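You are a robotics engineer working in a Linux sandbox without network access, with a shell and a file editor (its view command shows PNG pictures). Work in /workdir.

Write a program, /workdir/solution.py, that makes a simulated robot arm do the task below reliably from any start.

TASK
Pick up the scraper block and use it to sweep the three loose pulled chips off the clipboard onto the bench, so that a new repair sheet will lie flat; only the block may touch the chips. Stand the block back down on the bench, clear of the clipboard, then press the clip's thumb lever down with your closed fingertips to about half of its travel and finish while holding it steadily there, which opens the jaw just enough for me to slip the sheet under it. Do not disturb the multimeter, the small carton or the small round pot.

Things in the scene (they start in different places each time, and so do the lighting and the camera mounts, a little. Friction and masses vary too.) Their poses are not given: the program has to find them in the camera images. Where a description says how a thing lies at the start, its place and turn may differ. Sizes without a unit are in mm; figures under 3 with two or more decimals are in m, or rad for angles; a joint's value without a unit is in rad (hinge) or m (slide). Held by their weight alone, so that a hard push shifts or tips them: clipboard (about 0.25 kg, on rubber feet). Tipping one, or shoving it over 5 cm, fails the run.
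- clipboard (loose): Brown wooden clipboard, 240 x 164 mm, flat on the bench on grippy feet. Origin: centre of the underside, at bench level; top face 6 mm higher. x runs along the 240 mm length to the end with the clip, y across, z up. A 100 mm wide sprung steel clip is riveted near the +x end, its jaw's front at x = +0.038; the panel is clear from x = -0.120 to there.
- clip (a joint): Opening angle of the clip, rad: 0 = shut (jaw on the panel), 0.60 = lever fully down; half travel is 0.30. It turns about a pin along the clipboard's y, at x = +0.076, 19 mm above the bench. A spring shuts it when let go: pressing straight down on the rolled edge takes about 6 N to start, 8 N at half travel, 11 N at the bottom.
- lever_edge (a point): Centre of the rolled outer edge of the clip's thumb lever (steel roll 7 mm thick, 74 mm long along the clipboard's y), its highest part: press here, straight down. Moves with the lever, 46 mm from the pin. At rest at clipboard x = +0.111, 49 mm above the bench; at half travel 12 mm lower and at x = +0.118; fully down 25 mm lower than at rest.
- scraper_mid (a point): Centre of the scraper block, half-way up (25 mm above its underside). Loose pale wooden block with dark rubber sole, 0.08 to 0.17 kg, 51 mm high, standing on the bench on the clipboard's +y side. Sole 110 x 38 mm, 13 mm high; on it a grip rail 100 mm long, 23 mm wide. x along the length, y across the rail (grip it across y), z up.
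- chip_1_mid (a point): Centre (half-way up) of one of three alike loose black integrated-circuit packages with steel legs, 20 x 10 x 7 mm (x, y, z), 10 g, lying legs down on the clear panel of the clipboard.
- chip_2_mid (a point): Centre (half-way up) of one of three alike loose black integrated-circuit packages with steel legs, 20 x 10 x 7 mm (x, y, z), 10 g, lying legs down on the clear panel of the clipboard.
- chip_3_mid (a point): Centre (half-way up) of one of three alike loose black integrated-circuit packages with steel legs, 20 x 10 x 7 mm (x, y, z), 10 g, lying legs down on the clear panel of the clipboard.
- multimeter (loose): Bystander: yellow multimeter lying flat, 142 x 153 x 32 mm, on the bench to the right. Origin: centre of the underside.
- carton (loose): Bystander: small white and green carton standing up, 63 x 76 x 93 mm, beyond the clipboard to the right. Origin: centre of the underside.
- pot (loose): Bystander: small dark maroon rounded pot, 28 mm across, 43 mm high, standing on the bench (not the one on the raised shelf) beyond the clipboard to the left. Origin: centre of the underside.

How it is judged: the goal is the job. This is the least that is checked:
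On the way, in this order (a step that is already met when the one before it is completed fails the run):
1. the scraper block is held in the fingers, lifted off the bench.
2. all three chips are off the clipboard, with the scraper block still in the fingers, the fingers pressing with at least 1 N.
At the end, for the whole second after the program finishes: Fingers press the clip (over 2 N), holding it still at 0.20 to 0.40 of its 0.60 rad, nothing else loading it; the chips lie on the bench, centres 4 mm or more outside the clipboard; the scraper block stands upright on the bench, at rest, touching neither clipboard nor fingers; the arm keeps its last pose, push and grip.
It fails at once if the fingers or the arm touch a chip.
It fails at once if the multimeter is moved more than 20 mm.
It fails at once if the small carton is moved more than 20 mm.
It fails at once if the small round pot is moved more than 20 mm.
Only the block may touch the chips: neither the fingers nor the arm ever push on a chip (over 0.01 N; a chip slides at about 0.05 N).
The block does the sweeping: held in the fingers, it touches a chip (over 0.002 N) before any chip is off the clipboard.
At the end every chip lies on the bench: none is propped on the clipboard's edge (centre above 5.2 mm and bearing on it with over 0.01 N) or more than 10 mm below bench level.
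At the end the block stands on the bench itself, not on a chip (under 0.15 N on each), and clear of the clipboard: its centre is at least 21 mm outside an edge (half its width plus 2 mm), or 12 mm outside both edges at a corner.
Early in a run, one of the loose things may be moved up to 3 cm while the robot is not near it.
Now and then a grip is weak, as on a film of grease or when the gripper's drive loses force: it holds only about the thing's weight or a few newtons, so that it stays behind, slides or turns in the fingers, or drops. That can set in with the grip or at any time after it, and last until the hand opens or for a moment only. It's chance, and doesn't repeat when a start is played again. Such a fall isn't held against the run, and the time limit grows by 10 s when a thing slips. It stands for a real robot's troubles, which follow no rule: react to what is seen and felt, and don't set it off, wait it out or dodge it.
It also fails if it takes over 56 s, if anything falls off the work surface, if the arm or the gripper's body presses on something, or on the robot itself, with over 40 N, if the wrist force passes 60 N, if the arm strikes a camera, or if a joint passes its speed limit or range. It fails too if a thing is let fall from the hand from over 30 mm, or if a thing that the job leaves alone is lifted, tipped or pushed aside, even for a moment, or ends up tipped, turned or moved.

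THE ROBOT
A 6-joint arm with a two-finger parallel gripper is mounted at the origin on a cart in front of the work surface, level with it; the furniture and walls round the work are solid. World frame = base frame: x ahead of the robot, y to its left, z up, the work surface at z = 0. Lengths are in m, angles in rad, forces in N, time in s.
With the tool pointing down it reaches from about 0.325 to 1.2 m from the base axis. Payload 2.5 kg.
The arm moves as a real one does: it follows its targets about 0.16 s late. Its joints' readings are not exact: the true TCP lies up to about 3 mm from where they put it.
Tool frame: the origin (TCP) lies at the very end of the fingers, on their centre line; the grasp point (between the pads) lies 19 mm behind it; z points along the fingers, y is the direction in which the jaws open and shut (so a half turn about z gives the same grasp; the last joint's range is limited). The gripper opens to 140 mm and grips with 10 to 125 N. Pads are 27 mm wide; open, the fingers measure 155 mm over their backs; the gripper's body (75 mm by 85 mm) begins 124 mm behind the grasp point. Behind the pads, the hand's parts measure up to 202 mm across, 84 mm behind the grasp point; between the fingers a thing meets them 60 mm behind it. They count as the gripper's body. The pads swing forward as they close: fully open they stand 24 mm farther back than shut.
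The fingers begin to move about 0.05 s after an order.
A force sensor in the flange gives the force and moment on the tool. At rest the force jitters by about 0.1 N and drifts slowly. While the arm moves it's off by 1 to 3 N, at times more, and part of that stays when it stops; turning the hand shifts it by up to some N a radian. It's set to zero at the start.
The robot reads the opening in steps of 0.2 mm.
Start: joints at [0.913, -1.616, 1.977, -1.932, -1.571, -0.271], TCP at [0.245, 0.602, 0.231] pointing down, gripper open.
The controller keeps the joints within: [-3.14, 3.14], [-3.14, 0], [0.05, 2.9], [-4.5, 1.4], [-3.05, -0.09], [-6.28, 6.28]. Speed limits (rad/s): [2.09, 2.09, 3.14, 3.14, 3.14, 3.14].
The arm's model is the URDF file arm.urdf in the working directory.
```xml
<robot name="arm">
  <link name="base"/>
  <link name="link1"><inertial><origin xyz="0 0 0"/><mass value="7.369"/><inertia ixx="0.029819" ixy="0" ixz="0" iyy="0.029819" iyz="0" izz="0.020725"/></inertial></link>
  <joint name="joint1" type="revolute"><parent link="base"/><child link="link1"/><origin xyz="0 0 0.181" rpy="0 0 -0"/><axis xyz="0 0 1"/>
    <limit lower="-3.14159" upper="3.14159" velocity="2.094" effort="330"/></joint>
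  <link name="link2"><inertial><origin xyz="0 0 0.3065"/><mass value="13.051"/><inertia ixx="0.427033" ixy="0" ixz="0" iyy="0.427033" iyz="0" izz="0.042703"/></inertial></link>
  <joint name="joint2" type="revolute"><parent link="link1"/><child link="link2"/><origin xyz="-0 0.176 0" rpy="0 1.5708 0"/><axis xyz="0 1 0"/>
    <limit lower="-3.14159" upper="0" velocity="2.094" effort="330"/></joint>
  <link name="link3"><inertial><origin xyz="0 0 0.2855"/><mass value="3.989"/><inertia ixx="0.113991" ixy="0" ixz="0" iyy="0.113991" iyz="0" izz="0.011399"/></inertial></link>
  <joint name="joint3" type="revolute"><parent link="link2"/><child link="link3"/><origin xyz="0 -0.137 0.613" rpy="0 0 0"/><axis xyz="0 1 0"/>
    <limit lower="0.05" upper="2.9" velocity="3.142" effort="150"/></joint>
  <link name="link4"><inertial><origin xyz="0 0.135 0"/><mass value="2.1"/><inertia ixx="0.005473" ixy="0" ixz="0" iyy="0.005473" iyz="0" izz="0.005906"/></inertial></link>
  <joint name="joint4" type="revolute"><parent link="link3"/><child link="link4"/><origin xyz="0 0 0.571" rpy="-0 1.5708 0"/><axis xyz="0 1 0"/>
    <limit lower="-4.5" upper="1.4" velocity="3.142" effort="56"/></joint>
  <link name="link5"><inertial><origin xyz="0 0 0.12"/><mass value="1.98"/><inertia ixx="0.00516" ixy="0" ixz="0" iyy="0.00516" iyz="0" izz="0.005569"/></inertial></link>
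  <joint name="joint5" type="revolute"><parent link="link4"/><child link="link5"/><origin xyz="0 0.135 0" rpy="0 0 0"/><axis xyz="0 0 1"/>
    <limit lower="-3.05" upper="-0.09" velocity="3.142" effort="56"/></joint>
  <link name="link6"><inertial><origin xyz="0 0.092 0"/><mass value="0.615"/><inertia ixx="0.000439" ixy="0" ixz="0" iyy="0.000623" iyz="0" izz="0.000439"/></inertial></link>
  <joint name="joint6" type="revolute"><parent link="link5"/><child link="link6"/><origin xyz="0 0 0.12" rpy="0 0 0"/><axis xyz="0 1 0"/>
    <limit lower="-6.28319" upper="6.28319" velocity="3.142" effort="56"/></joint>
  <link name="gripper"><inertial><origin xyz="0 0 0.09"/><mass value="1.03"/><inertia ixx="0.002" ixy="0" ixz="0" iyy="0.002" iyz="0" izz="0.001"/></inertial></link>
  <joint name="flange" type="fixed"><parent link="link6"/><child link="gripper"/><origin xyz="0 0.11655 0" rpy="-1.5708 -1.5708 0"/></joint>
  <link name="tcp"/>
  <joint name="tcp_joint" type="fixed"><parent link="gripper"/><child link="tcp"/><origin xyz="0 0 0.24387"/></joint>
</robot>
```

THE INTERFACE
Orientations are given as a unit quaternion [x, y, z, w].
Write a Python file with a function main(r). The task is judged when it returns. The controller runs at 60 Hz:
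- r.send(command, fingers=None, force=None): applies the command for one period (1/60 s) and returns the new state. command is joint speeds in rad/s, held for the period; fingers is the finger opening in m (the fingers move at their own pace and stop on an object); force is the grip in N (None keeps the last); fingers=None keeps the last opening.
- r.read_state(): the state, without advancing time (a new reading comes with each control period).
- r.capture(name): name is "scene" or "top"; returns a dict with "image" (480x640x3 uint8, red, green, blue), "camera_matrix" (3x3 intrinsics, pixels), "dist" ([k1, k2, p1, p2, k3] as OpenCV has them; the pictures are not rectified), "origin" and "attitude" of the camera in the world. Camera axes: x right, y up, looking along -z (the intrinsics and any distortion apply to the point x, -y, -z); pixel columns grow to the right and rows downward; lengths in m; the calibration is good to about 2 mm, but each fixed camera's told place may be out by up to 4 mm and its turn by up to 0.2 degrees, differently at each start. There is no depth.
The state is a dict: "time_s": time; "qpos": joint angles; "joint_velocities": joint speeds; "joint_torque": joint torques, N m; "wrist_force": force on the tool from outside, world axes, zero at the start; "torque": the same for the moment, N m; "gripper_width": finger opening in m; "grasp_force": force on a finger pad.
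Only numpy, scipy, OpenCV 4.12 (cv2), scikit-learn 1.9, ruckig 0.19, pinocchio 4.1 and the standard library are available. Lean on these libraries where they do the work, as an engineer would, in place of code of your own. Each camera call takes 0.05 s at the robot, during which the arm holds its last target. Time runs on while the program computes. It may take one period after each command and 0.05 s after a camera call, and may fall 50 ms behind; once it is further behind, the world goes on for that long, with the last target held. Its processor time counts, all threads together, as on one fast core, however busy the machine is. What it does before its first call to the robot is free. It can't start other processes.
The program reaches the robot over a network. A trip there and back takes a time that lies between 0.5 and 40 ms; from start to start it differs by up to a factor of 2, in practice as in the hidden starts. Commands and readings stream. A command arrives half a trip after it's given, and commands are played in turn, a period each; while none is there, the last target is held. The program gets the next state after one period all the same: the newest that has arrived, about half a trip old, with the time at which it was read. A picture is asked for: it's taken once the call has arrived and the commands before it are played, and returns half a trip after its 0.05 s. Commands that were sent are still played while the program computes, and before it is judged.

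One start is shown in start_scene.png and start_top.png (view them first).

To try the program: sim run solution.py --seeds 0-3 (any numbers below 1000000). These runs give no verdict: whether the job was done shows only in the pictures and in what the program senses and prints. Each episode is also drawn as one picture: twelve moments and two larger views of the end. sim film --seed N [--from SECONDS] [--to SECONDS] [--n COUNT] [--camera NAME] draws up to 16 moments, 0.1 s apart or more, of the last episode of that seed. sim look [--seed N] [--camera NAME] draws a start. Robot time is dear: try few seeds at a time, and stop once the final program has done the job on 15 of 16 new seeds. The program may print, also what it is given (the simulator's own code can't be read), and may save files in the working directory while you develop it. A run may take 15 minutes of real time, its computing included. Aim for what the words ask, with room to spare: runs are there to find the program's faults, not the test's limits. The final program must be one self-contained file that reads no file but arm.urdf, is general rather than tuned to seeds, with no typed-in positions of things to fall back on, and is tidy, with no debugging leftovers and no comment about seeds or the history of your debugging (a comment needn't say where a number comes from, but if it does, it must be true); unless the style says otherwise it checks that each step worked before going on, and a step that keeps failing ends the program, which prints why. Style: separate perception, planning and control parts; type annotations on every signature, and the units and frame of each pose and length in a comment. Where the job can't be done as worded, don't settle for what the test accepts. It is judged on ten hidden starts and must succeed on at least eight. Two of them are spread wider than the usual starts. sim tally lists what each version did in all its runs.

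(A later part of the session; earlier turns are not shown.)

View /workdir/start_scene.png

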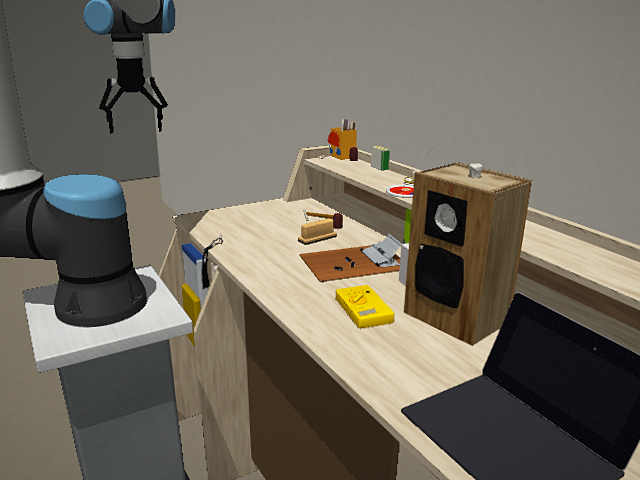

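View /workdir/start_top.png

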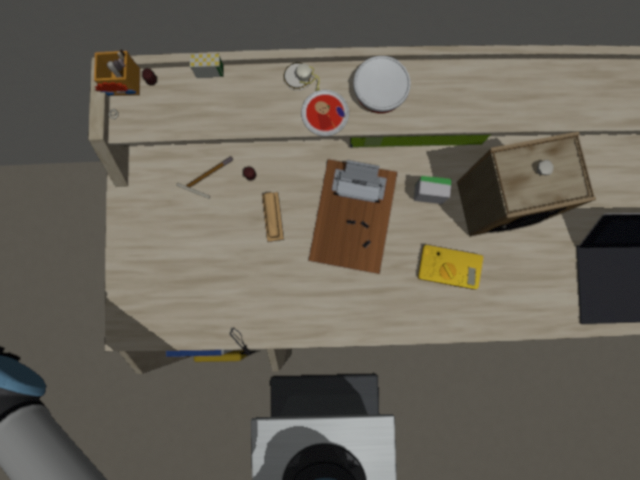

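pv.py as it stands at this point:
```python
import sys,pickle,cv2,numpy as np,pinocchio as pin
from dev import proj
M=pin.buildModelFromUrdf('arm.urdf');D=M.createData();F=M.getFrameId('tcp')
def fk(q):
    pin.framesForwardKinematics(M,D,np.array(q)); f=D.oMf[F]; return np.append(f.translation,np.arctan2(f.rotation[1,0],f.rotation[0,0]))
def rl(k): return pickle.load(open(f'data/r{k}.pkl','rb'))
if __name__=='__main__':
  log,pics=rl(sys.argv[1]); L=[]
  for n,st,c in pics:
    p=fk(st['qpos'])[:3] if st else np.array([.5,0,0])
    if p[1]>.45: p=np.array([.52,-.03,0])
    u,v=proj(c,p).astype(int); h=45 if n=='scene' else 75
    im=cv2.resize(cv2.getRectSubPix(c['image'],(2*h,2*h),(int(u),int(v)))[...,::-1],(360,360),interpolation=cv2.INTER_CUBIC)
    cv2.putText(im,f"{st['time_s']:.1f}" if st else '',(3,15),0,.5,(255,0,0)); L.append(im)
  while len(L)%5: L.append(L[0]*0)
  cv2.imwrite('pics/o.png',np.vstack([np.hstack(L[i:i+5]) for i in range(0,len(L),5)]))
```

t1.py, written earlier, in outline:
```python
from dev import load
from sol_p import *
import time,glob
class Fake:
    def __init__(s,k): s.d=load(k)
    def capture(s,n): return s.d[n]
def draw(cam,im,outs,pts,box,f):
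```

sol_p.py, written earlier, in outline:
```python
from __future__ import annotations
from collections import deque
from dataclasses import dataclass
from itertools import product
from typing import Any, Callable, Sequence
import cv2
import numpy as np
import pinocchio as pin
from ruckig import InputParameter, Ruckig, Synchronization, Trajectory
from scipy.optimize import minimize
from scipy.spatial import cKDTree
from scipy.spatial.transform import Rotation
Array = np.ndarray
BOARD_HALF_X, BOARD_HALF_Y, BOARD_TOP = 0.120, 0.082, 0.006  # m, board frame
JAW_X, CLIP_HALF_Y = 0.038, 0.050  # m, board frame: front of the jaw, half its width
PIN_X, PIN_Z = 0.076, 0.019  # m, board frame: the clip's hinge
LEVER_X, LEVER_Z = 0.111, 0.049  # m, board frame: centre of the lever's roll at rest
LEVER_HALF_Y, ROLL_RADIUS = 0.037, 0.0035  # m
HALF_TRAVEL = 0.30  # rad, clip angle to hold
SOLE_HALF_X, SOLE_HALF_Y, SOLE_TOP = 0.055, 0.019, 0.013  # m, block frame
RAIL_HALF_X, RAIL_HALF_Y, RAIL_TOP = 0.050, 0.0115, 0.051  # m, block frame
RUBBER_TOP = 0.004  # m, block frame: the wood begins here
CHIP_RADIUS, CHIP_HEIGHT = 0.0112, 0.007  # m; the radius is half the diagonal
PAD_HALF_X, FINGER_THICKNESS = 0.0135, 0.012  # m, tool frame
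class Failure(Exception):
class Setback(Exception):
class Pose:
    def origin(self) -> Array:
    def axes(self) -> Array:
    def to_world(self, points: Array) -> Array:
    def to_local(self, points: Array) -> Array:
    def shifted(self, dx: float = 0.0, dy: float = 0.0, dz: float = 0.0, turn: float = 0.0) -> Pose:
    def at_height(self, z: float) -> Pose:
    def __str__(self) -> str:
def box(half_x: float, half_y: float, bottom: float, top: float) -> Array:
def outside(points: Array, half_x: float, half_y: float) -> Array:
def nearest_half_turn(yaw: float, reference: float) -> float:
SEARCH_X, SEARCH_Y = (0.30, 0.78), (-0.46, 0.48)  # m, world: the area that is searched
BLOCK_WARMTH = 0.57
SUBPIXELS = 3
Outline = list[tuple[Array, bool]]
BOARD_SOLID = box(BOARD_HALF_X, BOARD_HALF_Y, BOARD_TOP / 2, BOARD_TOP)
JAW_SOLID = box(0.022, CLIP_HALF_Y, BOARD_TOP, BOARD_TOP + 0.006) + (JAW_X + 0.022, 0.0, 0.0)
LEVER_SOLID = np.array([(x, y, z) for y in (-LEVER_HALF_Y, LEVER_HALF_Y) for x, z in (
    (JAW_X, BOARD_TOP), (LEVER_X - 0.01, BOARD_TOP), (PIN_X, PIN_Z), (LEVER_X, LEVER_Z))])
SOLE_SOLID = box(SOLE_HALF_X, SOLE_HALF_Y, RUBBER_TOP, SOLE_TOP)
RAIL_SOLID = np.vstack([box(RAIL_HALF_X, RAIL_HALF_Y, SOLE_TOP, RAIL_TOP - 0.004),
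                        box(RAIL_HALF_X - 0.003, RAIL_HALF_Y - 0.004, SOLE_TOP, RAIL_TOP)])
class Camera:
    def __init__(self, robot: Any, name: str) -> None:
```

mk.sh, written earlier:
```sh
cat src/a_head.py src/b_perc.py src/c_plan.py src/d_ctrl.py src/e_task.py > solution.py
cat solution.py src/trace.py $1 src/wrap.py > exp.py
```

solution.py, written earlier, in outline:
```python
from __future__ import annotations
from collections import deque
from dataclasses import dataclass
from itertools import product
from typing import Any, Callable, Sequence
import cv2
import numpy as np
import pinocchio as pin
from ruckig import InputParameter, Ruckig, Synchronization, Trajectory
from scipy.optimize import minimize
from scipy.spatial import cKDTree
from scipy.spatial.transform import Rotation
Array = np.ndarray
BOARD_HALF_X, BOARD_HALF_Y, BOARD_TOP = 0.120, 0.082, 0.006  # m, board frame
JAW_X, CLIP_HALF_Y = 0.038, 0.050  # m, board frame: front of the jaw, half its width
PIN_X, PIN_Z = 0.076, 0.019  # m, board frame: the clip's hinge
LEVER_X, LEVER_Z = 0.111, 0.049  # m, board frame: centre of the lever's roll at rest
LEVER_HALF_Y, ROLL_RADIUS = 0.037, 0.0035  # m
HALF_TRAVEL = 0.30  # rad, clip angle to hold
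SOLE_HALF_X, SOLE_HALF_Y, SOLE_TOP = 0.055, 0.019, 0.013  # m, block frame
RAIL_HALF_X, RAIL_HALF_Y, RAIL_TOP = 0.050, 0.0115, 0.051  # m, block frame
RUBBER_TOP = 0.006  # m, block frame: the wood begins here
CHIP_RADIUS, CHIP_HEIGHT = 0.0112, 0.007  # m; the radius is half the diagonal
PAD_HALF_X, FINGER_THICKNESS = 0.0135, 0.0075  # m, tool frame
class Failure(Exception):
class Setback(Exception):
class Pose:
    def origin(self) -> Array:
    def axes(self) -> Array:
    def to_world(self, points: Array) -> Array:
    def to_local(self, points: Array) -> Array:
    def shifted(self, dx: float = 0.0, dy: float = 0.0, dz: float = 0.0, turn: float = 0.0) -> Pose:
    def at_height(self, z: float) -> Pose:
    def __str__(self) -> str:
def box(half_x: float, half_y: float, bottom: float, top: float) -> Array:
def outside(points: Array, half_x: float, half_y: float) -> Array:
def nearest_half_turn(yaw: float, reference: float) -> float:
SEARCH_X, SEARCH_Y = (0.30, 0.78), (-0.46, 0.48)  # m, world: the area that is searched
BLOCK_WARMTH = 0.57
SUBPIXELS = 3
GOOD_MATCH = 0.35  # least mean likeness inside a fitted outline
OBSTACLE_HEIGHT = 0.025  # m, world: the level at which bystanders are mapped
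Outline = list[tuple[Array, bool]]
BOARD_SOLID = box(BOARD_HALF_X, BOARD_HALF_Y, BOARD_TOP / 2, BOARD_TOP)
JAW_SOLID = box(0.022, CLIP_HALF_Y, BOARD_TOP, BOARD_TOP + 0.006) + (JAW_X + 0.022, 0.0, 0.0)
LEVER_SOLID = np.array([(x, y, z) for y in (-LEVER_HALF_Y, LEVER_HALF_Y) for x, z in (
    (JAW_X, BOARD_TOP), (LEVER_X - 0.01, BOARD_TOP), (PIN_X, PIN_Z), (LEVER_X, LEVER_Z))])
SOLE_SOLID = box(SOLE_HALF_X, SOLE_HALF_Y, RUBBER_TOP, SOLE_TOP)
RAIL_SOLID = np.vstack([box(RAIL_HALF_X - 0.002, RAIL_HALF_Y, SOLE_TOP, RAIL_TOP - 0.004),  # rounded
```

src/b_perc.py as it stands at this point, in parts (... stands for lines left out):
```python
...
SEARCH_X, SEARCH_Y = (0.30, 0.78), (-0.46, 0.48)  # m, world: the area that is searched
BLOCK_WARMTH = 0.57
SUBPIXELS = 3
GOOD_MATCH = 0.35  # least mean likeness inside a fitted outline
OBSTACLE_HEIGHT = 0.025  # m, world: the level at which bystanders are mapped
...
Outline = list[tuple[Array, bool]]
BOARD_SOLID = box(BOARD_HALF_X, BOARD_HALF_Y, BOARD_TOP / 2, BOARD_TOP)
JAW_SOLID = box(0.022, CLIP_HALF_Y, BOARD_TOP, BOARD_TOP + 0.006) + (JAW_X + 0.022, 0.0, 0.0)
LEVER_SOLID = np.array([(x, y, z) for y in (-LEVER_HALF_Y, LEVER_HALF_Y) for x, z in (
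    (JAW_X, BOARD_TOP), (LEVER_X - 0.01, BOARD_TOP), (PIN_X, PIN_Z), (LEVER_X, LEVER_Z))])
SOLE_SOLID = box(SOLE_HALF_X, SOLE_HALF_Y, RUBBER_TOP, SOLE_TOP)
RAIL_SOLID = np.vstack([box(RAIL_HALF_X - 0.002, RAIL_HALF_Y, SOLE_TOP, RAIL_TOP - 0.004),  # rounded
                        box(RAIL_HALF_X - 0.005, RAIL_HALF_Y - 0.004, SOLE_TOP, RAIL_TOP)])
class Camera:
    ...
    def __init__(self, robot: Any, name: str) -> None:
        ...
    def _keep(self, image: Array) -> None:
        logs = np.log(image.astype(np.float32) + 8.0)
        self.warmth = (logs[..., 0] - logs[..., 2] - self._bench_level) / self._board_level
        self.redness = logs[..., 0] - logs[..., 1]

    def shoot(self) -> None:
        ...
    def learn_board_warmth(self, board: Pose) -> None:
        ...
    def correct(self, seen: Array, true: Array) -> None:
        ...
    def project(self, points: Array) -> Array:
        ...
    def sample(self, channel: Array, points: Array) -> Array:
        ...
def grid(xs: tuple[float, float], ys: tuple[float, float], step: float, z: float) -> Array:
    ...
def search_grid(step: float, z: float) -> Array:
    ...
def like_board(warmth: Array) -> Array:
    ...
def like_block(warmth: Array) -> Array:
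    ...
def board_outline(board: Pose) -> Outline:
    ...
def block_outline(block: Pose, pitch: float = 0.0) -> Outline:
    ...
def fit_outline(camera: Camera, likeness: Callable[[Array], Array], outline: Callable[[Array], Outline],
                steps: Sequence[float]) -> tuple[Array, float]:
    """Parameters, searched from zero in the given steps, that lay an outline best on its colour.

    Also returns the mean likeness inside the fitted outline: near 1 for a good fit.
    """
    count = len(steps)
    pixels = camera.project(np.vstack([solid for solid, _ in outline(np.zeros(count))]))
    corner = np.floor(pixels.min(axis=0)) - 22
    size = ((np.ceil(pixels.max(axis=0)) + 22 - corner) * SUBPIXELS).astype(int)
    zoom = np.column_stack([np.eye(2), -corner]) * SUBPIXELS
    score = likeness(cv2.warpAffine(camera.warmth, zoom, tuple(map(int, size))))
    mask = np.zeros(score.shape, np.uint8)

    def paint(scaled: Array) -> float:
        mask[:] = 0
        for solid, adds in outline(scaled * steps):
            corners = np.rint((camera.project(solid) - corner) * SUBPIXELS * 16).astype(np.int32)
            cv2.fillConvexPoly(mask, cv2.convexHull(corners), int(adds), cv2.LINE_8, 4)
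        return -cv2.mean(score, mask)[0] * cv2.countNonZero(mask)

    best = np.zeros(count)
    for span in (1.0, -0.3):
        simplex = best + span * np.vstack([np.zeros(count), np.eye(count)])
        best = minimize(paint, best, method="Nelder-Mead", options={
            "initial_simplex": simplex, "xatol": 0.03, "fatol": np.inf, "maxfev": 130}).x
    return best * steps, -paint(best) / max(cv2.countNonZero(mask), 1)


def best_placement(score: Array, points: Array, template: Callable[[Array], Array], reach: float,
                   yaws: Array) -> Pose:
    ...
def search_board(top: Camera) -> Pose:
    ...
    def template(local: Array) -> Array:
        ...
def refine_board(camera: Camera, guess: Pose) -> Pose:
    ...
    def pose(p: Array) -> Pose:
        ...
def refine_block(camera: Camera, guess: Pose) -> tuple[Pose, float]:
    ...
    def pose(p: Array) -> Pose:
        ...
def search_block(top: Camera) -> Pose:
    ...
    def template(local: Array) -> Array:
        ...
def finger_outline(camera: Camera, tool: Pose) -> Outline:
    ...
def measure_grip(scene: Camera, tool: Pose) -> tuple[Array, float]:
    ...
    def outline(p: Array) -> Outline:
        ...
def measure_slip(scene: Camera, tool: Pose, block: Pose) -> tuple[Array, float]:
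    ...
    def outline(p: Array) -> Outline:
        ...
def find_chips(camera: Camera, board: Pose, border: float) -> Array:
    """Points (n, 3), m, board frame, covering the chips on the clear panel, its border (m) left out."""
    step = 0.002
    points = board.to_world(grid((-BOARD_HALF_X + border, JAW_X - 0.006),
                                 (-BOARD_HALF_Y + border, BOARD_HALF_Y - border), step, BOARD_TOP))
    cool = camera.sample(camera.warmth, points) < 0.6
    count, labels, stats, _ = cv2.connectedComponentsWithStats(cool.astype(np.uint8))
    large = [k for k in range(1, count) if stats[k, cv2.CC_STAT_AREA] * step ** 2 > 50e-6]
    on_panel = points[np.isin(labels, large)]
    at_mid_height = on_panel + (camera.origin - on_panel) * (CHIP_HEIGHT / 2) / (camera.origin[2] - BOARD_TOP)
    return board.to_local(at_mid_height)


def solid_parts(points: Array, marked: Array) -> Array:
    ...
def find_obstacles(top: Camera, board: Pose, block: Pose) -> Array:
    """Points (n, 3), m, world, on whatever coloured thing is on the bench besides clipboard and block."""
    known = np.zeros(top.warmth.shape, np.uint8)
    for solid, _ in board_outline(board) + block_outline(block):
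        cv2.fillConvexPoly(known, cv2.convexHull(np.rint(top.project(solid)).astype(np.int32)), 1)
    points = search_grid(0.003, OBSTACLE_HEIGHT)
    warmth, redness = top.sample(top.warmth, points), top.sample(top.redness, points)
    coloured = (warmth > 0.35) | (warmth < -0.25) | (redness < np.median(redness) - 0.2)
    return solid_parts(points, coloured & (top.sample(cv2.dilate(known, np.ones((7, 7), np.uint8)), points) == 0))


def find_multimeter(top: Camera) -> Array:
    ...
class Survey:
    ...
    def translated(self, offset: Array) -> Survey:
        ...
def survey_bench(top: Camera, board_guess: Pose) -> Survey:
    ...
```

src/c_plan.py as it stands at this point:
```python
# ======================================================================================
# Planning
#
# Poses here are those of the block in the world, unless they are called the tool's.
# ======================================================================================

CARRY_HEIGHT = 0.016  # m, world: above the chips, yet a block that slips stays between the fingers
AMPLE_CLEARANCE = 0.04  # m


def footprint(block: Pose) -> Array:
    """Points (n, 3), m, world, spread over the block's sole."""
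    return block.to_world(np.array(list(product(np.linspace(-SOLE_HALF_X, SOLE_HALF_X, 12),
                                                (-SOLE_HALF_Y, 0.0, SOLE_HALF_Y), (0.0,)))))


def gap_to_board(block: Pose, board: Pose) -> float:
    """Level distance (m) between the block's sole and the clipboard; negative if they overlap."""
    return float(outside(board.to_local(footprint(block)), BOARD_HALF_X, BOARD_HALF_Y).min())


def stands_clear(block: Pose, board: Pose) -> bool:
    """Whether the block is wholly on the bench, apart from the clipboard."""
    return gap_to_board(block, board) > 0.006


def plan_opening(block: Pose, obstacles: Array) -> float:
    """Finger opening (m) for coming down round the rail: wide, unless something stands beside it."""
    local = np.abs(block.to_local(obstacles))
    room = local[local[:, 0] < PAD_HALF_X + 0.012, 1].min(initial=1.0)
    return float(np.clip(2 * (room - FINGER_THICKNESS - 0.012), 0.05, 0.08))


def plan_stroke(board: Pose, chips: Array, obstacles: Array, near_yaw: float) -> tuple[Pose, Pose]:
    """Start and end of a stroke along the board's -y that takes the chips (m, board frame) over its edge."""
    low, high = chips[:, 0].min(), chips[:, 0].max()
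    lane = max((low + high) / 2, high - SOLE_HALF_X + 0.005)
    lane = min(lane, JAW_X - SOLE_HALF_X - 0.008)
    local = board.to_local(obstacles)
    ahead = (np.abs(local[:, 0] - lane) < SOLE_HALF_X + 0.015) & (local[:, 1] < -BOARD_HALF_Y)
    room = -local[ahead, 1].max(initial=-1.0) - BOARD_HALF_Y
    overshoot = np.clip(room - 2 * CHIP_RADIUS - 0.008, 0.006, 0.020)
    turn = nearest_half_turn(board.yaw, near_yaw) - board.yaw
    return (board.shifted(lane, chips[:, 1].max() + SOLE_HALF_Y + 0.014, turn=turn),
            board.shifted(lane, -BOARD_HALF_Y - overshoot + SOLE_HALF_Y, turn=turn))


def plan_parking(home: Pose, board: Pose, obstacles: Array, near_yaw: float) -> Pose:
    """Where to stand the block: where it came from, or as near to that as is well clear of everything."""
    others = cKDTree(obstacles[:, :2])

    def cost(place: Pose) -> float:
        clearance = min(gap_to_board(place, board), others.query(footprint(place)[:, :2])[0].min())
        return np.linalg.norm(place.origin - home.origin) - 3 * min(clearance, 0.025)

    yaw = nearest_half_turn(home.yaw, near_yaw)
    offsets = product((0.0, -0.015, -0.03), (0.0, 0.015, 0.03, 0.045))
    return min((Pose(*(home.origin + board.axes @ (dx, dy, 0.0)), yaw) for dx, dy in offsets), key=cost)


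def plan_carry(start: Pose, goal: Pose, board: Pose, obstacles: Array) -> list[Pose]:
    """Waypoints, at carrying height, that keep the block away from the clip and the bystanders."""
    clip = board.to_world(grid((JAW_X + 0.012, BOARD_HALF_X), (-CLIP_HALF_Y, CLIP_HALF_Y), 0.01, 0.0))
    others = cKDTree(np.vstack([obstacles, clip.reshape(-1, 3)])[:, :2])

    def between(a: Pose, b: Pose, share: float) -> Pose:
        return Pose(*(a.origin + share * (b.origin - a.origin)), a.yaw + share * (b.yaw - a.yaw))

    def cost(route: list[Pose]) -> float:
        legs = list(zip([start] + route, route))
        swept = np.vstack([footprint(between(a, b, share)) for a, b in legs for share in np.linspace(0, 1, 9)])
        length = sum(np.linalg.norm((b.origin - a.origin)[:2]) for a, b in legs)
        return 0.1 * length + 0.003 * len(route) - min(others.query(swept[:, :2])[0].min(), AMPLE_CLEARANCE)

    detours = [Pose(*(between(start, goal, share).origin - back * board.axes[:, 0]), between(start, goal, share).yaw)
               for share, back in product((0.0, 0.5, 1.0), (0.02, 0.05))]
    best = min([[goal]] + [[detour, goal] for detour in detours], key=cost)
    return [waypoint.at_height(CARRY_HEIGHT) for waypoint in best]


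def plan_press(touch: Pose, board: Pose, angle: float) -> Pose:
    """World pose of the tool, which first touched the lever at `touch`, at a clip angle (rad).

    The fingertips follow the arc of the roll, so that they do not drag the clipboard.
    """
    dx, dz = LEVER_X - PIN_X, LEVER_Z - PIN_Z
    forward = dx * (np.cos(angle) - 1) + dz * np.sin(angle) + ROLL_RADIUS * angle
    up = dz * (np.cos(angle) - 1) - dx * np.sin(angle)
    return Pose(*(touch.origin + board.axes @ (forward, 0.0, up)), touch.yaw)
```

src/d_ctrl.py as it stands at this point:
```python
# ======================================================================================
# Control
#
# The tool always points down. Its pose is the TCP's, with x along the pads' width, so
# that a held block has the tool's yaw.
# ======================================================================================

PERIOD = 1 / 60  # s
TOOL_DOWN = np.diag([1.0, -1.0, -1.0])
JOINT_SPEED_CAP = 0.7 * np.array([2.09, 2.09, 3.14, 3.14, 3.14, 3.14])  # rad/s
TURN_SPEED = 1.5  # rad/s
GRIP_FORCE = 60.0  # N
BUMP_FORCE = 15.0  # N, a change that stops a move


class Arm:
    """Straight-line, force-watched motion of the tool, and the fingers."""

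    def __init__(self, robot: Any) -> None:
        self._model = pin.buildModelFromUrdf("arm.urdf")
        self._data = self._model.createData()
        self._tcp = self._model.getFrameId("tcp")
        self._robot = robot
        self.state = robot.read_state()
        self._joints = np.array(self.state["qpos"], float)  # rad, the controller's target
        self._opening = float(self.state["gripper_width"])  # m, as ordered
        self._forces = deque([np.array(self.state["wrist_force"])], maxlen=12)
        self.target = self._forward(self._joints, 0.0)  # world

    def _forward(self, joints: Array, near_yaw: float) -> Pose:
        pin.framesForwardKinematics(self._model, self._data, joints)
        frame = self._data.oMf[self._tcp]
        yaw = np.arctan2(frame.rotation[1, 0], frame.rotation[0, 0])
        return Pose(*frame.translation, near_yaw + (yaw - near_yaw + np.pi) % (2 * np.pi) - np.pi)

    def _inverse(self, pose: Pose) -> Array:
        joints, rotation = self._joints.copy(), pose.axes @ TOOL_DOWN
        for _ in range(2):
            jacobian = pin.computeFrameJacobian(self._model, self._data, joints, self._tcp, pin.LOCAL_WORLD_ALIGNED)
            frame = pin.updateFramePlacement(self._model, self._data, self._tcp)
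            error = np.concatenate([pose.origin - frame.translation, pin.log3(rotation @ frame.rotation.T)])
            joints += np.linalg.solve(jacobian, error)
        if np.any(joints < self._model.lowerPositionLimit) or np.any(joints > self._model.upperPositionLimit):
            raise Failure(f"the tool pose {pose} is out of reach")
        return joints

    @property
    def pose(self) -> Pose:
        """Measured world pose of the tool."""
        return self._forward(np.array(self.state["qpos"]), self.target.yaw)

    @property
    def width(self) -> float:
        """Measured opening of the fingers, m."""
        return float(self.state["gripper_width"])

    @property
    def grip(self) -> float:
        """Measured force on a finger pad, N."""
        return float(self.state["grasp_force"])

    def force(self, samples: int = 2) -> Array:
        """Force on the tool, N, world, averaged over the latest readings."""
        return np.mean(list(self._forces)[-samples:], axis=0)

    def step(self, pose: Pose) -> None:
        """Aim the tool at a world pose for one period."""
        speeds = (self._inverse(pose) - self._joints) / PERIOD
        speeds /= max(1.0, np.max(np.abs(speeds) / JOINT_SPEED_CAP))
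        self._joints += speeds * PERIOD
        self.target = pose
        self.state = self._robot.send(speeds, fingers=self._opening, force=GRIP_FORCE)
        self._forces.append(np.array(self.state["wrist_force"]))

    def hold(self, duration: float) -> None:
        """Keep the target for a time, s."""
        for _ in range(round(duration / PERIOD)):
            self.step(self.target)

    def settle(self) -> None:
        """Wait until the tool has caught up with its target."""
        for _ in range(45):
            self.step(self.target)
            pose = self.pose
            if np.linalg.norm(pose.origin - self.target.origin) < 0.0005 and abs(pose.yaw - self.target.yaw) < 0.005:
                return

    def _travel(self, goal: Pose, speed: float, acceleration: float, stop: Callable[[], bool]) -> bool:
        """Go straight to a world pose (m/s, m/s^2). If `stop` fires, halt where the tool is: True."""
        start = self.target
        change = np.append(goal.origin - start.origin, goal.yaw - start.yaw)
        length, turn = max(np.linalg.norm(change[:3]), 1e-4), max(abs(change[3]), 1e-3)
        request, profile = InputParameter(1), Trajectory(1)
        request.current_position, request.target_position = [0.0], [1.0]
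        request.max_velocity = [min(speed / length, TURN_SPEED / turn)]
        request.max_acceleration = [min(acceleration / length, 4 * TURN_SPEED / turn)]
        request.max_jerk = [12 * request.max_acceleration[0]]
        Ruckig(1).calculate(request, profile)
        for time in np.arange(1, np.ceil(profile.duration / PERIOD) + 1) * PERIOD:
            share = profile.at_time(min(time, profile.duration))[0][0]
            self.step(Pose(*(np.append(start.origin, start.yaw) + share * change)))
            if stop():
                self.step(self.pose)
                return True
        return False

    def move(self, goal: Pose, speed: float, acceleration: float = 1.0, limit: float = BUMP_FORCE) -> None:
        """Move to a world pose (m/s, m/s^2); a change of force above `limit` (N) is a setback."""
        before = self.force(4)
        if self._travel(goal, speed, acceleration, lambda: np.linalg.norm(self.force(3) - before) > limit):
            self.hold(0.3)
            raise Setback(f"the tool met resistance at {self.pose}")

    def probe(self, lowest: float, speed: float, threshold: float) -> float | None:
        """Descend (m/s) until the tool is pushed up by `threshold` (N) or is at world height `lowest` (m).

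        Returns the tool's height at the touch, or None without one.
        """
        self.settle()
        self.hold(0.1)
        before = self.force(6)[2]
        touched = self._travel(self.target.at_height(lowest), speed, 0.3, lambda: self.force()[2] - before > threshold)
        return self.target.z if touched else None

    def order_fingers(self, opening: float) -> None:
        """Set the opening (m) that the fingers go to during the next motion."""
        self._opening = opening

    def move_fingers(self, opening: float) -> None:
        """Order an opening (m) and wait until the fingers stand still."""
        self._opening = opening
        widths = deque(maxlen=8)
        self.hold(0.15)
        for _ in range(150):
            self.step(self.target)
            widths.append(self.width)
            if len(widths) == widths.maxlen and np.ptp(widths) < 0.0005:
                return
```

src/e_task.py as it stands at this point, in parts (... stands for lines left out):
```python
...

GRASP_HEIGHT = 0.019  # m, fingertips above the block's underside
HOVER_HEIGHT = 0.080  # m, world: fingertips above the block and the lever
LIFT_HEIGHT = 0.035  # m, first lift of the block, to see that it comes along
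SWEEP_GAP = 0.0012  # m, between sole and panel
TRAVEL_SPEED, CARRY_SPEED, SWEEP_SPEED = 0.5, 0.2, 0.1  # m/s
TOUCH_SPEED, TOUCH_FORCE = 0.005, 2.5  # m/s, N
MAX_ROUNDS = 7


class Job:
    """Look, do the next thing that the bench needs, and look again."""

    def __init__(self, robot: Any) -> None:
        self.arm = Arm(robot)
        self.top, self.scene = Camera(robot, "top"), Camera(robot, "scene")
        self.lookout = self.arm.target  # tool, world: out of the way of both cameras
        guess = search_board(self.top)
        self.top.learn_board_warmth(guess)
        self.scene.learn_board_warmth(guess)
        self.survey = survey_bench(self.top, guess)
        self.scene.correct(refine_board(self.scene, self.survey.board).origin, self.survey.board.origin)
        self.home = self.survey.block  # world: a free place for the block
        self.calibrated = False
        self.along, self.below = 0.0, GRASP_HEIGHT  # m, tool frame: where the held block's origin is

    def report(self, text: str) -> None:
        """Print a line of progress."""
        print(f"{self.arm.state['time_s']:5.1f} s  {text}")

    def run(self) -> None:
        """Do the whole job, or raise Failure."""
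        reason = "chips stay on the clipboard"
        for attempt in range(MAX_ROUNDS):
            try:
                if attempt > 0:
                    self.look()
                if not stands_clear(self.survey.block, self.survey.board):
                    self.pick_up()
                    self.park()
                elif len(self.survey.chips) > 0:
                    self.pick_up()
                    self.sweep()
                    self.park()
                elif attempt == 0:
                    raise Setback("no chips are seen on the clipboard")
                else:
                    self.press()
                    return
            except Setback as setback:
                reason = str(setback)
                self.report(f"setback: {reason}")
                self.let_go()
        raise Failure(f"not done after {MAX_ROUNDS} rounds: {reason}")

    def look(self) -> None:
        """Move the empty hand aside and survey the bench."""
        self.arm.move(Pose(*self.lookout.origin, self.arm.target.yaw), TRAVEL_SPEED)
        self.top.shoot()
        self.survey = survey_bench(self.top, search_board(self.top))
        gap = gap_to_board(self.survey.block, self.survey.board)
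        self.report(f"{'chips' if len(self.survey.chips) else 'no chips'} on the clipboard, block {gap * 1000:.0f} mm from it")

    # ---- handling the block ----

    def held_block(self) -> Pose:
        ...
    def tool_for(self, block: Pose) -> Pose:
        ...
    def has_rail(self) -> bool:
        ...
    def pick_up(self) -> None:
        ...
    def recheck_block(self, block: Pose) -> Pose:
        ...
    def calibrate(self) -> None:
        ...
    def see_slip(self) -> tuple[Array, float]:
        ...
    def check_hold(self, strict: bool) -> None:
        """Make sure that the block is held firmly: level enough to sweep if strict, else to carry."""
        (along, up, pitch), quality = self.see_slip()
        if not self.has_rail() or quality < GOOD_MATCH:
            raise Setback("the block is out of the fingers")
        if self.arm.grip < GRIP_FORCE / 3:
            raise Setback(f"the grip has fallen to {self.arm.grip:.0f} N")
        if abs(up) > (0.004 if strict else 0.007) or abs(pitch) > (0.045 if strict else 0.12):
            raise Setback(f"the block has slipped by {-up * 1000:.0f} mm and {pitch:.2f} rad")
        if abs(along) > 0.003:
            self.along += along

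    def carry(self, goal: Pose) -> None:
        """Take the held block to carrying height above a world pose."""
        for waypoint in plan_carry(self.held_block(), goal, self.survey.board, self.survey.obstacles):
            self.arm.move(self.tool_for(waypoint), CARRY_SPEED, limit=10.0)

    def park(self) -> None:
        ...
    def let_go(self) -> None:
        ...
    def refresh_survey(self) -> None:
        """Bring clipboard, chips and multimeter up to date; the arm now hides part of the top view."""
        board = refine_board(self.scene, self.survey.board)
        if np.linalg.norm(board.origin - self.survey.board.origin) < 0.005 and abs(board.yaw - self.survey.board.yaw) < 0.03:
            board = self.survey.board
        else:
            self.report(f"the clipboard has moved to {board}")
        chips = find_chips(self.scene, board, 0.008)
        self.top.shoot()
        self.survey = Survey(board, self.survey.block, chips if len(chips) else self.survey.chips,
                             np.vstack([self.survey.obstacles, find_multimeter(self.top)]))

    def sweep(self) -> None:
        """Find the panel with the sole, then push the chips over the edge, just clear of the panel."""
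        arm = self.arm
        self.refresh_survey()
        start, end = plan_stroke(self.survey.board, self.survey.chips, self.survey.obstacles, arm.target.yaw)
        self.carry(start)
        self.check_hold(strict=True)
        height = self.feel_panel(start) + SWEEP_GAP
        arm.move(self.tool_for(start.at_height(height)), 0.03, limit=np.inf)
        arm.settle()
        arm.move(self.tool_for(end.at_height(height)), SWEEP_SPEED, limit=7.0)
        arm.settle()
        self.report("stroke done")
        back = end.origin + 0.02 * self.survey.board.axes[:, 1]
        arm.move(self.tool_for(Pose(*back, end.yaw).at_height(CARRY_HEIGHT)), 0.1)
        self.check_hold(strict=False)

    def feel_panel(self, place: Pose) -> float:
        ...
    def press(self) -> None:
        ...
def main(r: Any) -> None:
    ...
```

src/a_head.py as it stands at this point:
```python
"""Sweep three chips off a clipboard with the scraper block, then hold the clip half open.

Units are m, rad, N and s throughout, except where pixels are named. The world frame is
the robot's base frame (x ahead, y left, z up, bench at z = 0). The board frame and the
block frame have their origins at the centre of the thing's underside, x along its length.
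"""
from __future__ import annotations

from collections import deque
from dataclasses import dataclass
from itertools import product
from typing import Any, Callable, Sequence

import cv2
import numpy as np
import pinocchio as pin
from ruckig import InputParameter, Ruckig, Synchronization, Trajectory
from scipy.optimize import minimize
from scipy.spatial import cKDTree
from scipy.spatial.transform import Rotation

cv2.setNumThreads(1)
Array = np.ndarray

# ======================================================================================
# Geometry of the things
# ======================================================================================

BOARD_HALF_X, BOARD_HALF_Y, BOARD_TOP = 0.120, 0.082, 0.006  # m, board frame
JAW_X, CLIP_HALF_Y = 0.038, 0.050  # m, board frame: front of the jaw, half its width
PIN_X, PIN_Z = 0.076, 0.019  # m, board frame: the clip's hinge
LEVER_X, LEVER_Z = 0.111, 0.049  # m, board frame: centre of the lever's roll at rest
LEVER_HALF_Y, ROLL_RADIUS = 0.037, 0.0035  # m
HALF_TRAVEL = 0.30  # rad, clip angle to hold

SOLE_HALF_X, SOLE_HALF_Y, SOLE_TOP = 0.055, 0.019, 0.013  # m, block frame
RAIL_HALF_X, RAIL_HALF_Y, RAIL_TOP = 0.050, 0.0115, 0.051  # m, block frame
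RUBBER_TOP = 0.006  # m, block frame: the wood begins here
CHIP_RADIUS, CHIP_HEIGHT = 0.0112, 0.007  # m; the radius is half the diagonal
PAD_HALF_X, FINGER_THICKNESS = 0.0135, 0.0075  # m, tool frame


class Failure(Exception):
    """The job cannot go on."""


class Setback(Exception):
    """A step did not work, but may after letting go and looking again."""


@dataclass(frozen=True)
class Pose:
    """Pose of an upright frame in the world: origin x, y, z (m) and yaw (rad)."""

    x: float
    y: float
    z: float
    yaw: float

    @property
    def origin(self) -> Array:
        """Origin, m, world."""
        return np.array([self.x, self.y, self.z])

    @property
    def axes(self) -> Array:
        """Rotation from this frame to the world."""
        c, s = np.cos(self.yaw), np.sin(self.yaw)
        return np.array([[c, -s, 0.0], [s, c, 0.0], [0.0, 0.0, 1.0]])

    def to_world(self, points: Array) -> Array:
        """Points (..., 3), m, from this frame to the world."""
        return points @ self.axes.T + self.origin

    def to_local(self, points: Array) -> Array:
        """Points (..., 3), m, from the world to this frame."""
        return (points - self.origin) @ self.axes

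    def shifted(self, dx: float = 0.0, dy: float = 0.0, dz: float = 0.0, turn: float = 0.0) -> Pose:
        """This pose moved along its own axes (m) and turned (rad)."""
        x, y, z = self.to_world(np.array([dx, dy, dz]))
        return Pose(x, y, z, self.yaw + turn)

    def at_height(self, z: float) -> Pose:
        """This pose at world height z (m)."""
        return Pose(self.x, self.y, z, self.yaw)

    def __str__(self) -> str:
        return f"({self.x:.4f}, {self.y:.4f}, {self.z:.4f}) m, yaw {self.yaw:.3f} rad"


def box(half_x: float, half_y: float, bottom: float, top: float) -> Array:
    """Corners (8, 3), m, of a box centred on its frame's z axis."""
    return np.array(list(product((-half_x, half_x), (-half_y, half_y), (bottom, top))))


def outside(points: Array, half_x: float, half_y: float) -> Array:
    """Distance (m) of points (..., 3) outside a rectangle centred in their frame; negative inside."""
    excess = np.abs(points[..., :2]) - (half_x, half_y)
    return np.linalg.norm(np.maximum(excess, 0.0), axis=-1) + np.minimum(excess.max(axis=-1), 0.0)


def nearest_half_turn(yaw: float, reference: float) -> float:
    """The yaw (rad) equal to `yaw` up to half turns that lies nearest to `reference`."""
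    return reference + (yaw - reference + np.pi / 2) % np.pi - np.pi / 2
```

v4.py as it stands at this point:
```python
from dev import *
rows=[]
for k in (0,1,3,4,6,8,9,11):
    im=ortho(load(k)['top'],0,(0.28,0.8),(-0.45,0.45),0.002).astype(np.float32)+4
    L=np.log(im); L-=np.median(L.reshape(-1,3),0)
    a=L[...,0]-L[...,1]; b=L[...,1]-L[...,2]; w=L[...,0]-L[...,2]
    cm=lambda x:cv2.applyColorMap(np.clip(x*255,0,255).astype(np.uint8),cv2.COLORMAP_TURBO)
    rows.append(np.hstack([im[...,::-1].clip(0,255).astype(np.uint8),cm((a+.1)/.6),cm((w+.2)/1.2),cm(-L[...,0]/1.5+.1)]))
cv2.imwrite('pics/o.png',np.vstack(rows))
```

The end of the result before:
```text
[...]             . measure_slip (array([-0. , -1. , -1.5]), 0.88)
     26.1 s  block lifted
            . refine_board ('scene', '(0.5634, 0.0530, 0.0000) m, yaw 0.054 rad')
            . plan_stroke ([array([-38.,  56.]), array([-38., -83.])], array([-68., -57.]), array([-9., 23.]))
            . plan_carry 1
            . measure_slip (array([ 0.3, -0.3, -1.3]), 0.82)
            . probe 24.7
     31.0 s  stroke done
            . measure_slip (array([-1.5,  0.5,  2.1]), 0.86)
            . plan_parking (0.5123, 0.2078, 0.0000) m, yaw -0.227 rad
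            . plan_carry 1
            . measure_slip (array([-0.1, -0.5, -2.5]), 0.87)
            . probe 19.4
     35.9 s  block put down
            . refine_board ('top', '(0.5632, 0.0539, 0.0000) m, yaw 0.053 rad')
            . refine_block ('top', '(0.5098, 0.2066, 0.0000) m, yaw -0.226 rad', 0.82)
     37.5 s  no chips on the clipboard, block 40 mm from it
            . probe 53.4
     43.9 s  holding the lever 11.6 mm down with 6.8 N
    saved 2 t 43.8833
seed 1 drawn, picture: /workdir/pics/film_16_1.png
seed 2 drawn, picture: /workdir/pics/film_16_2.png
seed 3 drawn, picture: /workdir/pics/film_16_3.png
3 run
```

```bash
cd /workdir; python - <<'E'
def sub(p,*pairs):
    s=open(p).read()
    for a,b in pairs:
        assert s.count(a)==1,(p,a,s.count(a)); s=s.replace(a,b)
    open(p,'w').write(s)
sub('src/b_perc.py',
("        self.redness = logs[..., 0] - logs[..., 1]\n","        self.redness = logs[..., 0] - logs[..., 1]\n        self.brightness = np.ascontiguousarray(logs[..., 0])\n"),
("""    cool = camera.sample(camera.warmth, points) < 0.6
    count, labels, stats, _ = cv2.connectedComponentsWithStats(cool.astype(np.uint8))
    large = [k for k in range(1, count) if stats[k, cv2.CC_STAT_AREA] * step ** 2 > 50e-6]
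""","""    brightness = camera.sample(camera.brightness, points)
    black = (camera.sample(camera.warmth, points) < 0.65) & (brightness < np.median(brightness) - 0.1)
    black = cv2.morphologyEx(black.astype(np.uint8), cv2.MORPH_OPEN, np.ones((2, 2), np.uint8))
    count, labels, stats, _ = cv2.connectedComponentsWithStats(black)
    large = [k for k in range(1, count) if stats[k, cv2.CC_STAT_AREA] * step ** 2 > 40e-6]
"""),
("on whatever coloured thing is on the bench besides clipboard and block","on the coloured or wiry things other than clipboard and block"),
("""    return solid_parts(points, coloured & (top.sample(cv2.dilate(known, np.ones((7, 7), np.uint8)), points) == 0))
""","""    wiry = cv2.morphologyEx(top.sample(top.brightness, points), cv2.MORPH_BLACKHAT, np.ones((5, 5), np.uint8)) > 0.3
    apart = top.sample(cv2.distanceTransform(1 - known, cv2.DIST_L2, 3), points)  # pixels
    return np.vstack([solid_parts(points, coloured & (apart > 3)), points[wiry & (apart > 25)]])
"""))
sub('src/c_plan.py',
("AMPLE_CLEARANCE = 0.04  # m\n","BYSTANDER_CLEARANCE, CLIP_CLEARANCE = 0.04, 0.015  # m: more than this is not sought\n"),
("""    clip = board.to_world(grid((JAW_X + 0.012, BOARD_HALF_X), (-CLIP_HALF_Y, CLIP_HALF_Y), 0.01, 0.0))
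    others = cKDTree(np.vstack([obstacles, clip.reshape(-1, 3)])[:, :2])
""","""    clip = board.shifted((JAW_X + BOARD_HALF_X) / 2)
    others = cKDTree(obstacles[:, :2])
"""),
("""        return 0.1 * length + 0.003 * len(route) - min(others.query(swept[:, :2])[0].min(), AMPLE_CLEARANCE)
""","""        to_others = others.query(swept[:, :2])[0].min()
        to_clip = outside(clip.to_local(swept), (BOARD_HALF_X - JAW_X) / 2, CLIP_HALF_Y + 0.006).min()
        return (0.1 * length + 0.003 * len(route)
                - min(to_others, BYSTANDER_CLEARANCE) - min(to_clip, CLIP_CLEARANCE))
"""))
sub('src/d_ctrl.py',
('''    def move(self, goal: Pose, speed: float, acceleration: float = 1.0, limit: float = BUMP_FORCE) -> None:
        """Move to a world pose (m/s, m/s^2); a change of force above `limit` (N) is a setback."""
        before = self.force(4)
        if self._travel(goal, speed, acceleration, lambda: np.linalg.norm(self.force(3) - before) > limit):
            self.hold(0.3)
            raise Setback(f"the tool met resistance at {self.pose}")
''','''    def move(self, goal: Pose, speed: float, limit: float = BUMP_FORCE, gripping: bool = False) -> None:
        """Move to a world pose at a speed (m/s).

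        A change of force above `limit` (N) stops the move as a setback; so does, if `gripping`, a weak grip.
        """
        before = self.force(4)

        def bumped() -> bool:
            return bool(np.linalg.norm(self.force(3) - before) > limit)

        if self._travel(goal, speed, lambda: bumped() or (gripping and self.grip < WEAK_GRIP)):
            reason = f"the tool met resistance at {self.pose}" if bumped() else "the grip has gone weak"
            self.hold(0.3)
            raise Setback(reason)
'''),
("speed: float, acceleration: float, stop","speed: float, stop"),
("(m/s, m/s^2). If `stop` fires","at a speed (m/s). If `stop` fires"),
("min(acceleration / length","min(ACCELERATION / length"),
("speed, 0.3, lambda","speed, lambda"),
("GRIP_FORCE = 60.0  # N\n","ACCELERATION = 1.0  # m/s^2\nGRIP_FORCE, WEAK_GRIP = 60.0, 20.0  # N\n"))
sub('src/e_task.py',
("MAX_ROUNDS = 7","MAX_STROKES, MAX_SETBACKS = 3, 3"),
("self.scene.correct(refine_board(self.scene, self.survey.board).origin, self.survey.board.origin)","self.scene.correct(refine_block(self.scene, self.survey.block)[0].origin, self.survey.block.origin)"),
("self.arm.grip < GRIP_FORCE / 3","self.arm.grip < WEAK_GRIP"),
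("CARRY_SPEED, limit=10.0)","CARRY_SPEED, limit=10.0, gripping=True)"),
('''        board = refine_board(self.scene, self.survey.board)
        if np.linalg.norm(board.origin - self.survey.board.origin) < 0.005 and abs(board.yaw - self.survey.board.yaw) < 0.03:
            board = self.survey.board
        else:
            self.report(f"the clipboard has moved to {board}")
        chips = find_chips(self.scene, board, 0.008)
''','''        board = self.survey.board
        seen = refine_board(self.scene, board)
        chips = find_chips(self.scene, seen, 0.008)
        if np.any(np.abs(board.to_local(seen.origin)) > (0.005, 0.009, np.inf)) or abs(seen.yaw - board.yaw) > 0.03:
            self.report(f"the clipboard has moved from {board} to {seen}")
            board = seen
'''))
s=open('src/e_task.py').read()
i=s.index('    def run('); j=s.index('    def look(')
s=s[:i]+'''    def run(self) -> None:
        """Do the whole job, or raise Failure."""
        if len(self.survey.chips) == 0:
            raise Failure("no chips are seen on the clipboard")
        for turn in count():
            try:
                if turn > 0:
                    self.look()
                if not stands_clear(self.survey.block, self.survey.board):
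                    self.pick_up()
                    self.park()
                elif len(self.survey.chips) > 0:
                    if self.strokes == MAX_STROKES:
                        raise Failure(f"chips stay on the clipboard after {MAX_STROKES} strokes")
                    self.pick_up()
                    self.sweep()
                    self.park()
                else:
                    self.press()
                    return
            except Setback as setback:
                self.report(f"setback: {setback}")
                self.let_go()
                self.setbacks += 1
                if self.setbacks > MAX_SETBACKS:
                    raise Failure(f"too many setbacks, the last: {setback}") from setback
            if turn > MAX_STROKES + 2 * MAX_SETBACKS:
                raise Failure("the block will not stand clear of the clipboard")

'''+s[j:]
s=s.replace("        self.calibrated = False\n","        self.calibrated = False\n        self.strokes = self.setbacks = 0\n").replace('        self.report("stroke done")','        self.strokes += 1\n        self.report("stroke done")')
open('src/e_task.py','w').write(s)
sub('src/a_head.py',("import product","import count, product"))
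s=open('src/b_perc.py').read()
s=s.replace("count = len(steps)","unknowns = len(steps)").replace("np.zeros(count)","np.zeros(unknowns)").replace("np.eye(count)","np.eye(unknowns)").replace("count, labels","blobs, labels").replace("range(1, count)","range(1, blobs)")
open('src/b_perc.py','w').write(s)
E
sh mk.sh
cat > ev.py <<'E'
"""Offline check of recorded runs: chips' distance from the edge, lever angle, fingertip on the roll."""
import sys
from pv import rl,fk
from solution import *
import solution as S
from t1 import draw
class Fk:
    def __init__(s): s.c={}
    def capture(s,n): return s.c[n]
rows=[]
for k in sys.argv[1:]:
    log,pics=rl(k); f=Fk()
    f.c={'top':pics[0][2],'scene':pics[1][2]}
    top,sc=Camera(f,'top'),Camera(f,'scene'); g=search_board(top); top.learn_board_warmth(g); sc.learn_board_warmth(g); s0=survey_bench(top,g)
    f.c['top']=tp=[c for n,st,c in pics[:-2] if n=='top'][-1]; top.shoot(); s1=survey_bench(top,search_board(top)); b=s1.board
    L=grid((-.15,.08),(-.15,-.06),.001,.005); br=top.sample(top.brightness,b.to_world(L)); wm=top.sample(top.warmth,b.to_world(L))
    bh=cv2.morphologyEx(br,cv2.MORPH_BLACKHAT,np.ones((25,25),np.uint8)); m=((bh>.45)&(wm<.6)&(wm>-.6)).astype(np.uint8)
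    n,lab,st,ce=cv2.connectedComponentsWithStats(m)
    ch=[(int(round(150-ce[i][0]-82)),int(st[i,4])) for i in range(1,n) if st[i,4]>30]
    f.c['scene']=ep=pics[-1][2]; sc.shoot(); bs=refine_board(sc,b)
    # clip angle and fingertip place from the last scene picture
    def rot(P,a):
        d=P-(PIN_X,0,PIN_Z); c,s=np.cos(a),np.sin(a); return np.stack([d[:,0]*c+d[:,2]*s,d[:,1],-d[:,0]*s+d[:,2]*c],1)+(PIN_X,0,PIN_Z)
    jaw=np.array([(x,y,z) for y in (-.05,.05) for x,z in ((JAW_X,.007),(PIN_X,PIN_Z+.002))])
    roll=np.array([(LEVER_X,y,LEVER_Z) for y in (-.037,.037)])
    outs=[(bs.to_world(rot(jaw,.3)),True),(bs.to_world(rot(roll,.3)),True),(bs.to_world(box(.0135,.0075,.0405,.07)+(.119,0,0)),False)]
    u,v=sc.project(bs.to_world(np.array([.085,0,.03]))).astype(int)
    A=draw(sc,ep['image'],outs,np.zeros((0,3)),(u-30,u+30,v-30,v+30),6)
    u,v=top.project(b.shifted(0,.03).origin).astype(int)
    B=draw(top,tp['image'],[],s1.obstacles,(u-120,u+120,v-90,v+90),2)
    cv2.putText(B,k,(4,20),0,.7,(0,0,255),2)
    rows.append(np.hstack([B,A]))
    print(k,'chips (mm outside, area)',ch,'left on board',len(s1.chips),'board shift',(s0.board.to_local(b.origin)[:2]*1e3).round(1),'block gap',round(gap_to_board(s1.block,b)*1e3),'press shift',(bs.to_local(b.origin)[:2]*1e3).round(1))
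if len(rows)%2: rows.append(rows[0]*0)
cv2.imwrite('pics/o.png',np.vstack([np.hstack(rows[i:i+2]) for i in range(0,len(rows),2)]))
E
sed -i 's/^from sol_p/from solution/' t1.py; python - <<'E'
from t1 import *
for k in range(12):
    r=Fake(k); top,sc=Camera(r,'top'),Camera(r,'scene'); g=search_board(top); top.learn_board_warmth(g); sc.learn_board_warmth(g); s=survey_bench(top,g)
    c=find_chips(sc,refine_board(sc,s.board),.008)
    print(k,len(s.chips),len(c),len(s.obstacles),np.round(cKDTree(s.obstacles[:,:2]).query(footprint(s.block)[:,:2])[0].min(),3),[(s.board.to_local(p.origin)[:2]*1e3).round() for p in plan_stroke(s.board,s.chips,s.obstacles,0)])
E
sim run exp.py --seeds 1,6,10 2>&1 | grep -v "plan_carry\|^seed.*drawn"
```

```text
0 127 325 3325 0.055 [array([-42.,  54.]), array([-42., -83.])]
1 146 352 3346 0.038 [array([-34.,  42.]), array([-34., -83.])]
2 141 357 3292 0.059 [array([-37.,  56.]), array([-37., -83.])]
3 171 364 3308 0.098 [array([-37.,  50.]), array([-37., -83.])]
4 118 312 3453 0.07 [array([-32.,  54.]), array([-32., -83.])]
5 148 290 3317 0.063 [array([-43.,  62.]), array([-43., -83.])]
6 123 261 2685 0.129 [array([-48.,  58.]), array([-48., -81.])]
7 152 335 3254 0.117 [array([-32.,  52.]), array([-32., -83.])]
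8 143 355 3926 0.063 [array([-44.,  46.]), array([-44., -83.])]
9 153 295 3307 0.051 [array([-43.,  58.]), array([-43., -83.])]
10 129 335 3112 0.132 [array([-43.,  54.]), array([-43., -82.])]
11 145 319 3331 0.111 [array([-31.,  48.]), array([-31., -83.])]
seed 1: ran (23.77 s, 0.15 s of it while the program computed)
  peaks (forces smoothed over 0.04 s; joint_speed as a share of its limit): {'wrist_N': 15.38, 'joint_speed': 0.51}
  printed:
            . refine_board ('top', '(0.5146, -0.0064, 0.0000) m, yaw 0.267 rad')
            . refine_block ('top', '(0.4373, 0.1400, 0.0000) m, yaw 0.203 rad', 0.81)
            . refine_block ('scene', '(0.4419, 0.1368, 0.0000) m, yaw 0.251 rad', 0.89)
            . refine_block ('scene', '(0.4374, 0.1404, 0.0000) m, yaw 0.255 rad', 0.9)
            . measure_grip (array([-3.7,  4.4,  0. ]), 2.9)
      3.7 s  cameras corrected by (3.7, -4.4) mm
            . measure_slip (array([ 1. , -0.4,  3.4]), 0.84)
      4.5 s  block lifted
            . refine_board ('scene', '(0.5167, -0.0127, 0.0000) m, yaw 0.271 rad')
            . plan_stroke ([array([-40.,  61.]), array([-40., -83.])], array([-69., -53.]), array([-10.,  28.]))
            . measure_slip (array([ 0.8, -0.1,  2.5]), 0.83)
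            . probe 24.8
      9.5 s  stroke done
            . measure_slip (array([-0.8,  0.2,  2. ]), 0.85)
            . plan_parking (0.4405, 0.1404, 0.0000) m, yaw 0.203 rad
            . measure_slip (array([ 0., -0., -3.]), 0.84)
            . probe 19.4
     14.3 s  block put down
            . refine_board ('top', '(0.5179, -0.0107, 0.0000) m, yaw 0.266 rad')
            . refine_block ('top', '(0.4401, 0.1392, 0.0000) m, yaw 0.215 rad', 0.81)
     16.0 s  no chips on the clipboard, block 61 mm from it
            . probe 53.2
     22.4 s  holding the lever 11.7 mm down with 6.5 N
    saved 3 t 22.375
seed 6: ran (24.8 s, 0.14 s of it while the program computed)
  peaks (forces smoothed over 0.04 s; joint_speed as a share of its limit): {'wrist_N': 14.2, 'joint_speed': 0.48}
  printed:
            . refine_board ('top', '(0.5142, -0.1058, 0.0000) m, yaw -0.073 rad')
            . refine_block ('top', '(0.5242, 0.0643, 0.0000) m, yaw -0.213 rad', 0.77)
            . refine_block ('scene', '(0.5259, 0.0703, 0.0000) m, yaw -0.184 rad', 0.91)
            . refine_block ('scene', '(0.5243, 0.0642, 0.0000) m, yaw -0.214 rad', 0.89)
            . measure_grip (array([-0.7, -1.3,  0. ]), 0.7)
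      3.9 s  cameras corrected by (0.7, 1.3) mm
            . measure_slip (array([  0.7,   0.1, -11.6]), 0.89)
      4.7 s  block lifted
            . refine_board ('scene', '(0.5135, -0.1048, 0.0000) m, yaw -0.076 rad')
            . plan_stroke ([array([-45.,  66.]), array([-45., -81.])], array([-77., -50.]), array([-13.,  33.]))
            . measure_slip (array([ 0.5,  0.3, -4. ]), 0.87)
            . probe 24.7
      9.8 s  stroke done
            . measure_slip (array([ 0. ,  0.5, -0.6]), 0.91)
            . plan_parking (0.5253, 0.0641, 0.0000) m, yaw -0.213 rad
            . measure_slip (array([ 0.1,  0.2, -5.6]), 0.89)
            . probe 19.4
     14.9 s  block put down
            . refine_board ('top', '(0.5149, -0.1045, 0.0000) m, yaw -0.073 rad')
            . refine_block ('top', '(0.5248, 0.0635, 0.0000) m, yaw -0.208 rad', 0.76)
     16.8 s  no chips on the clipboard, block 60 mm from it
            . probe 53.2
     23.4 s  holding the lever 11.7 mm down with 6.2 N
    saved 5 t 23.4
seed 10: ran (24.21 s, 0.12 s of it while the program computed)
  peaks (forces smoothed over 0.04 s; joint_speed as a share of its limit): {'wrist_N': 13.69, 'joint_speed': 0.48}
  printed:
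            . refine_board ('top', '(0.5106, -0.0855, 0.0000) m, yaw -0.211 rad')
            . refine_block ('top', '(0.5171, 0.0664, 0.0000) m, yaw 0.060 rad', 0.84)
            . refine_block ('scene', '(0.5231, 0.0748, 0.0000) m, yaw 0.085 rad', 0.85)
            . refine_block ('scene', '(0.5174, 0.0663, 0.0000) m, yaw 0.087 rad', 0.83)
            . measure_grip (array([-1.7,  1.4,  0. ]), 2.5)
      3.9 s  cameras corrected by (1.7, -1.4) mm
            . measure_slip (array([ 0.3, -0.3,  2. ]), 0.76)
      4.7 s  block lifted
            . refine_board ('scene', '(0.5111, -0.0884, 0.0000) m, yaw -0.211 rad')
            . plan_stroke ([array([-41.,  63.]), array([-41., -82.])], array([-70., -39.]), array([-13.,  30.]))
            . measure_slip (array([-0.7,  0.4,  2.6]), 0.79)
            . probe 24.5
      9.6 s  stroke done
            . measure_slip (array([-2.2,  0.7, -0.1]), 0.83)
            . plan_parking (0.5199, 0.0665, 0.0000) m, yaw 0.060 rad
            . measure_slip (array([-0.8,  0.1, -3. ]), 0.77)
            . probe 19.3
     14.4 s  block put down
            . refine_board ('top', '(0.5123, -0.0864, 0.0000) m, yaw -0.212 rad')
            . refine_block ('top', '(0.5188, 0.0658, 0.0000) m, yaw 0.066 rad', 0.84)
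     16.2 s  no chips on the clipboard, block 35 mm from it
            . probe 53.2
     22.8 s  holding the lever 11.6 mm down with 6.7 N
    saved 4 t 22.8083
3 run
```

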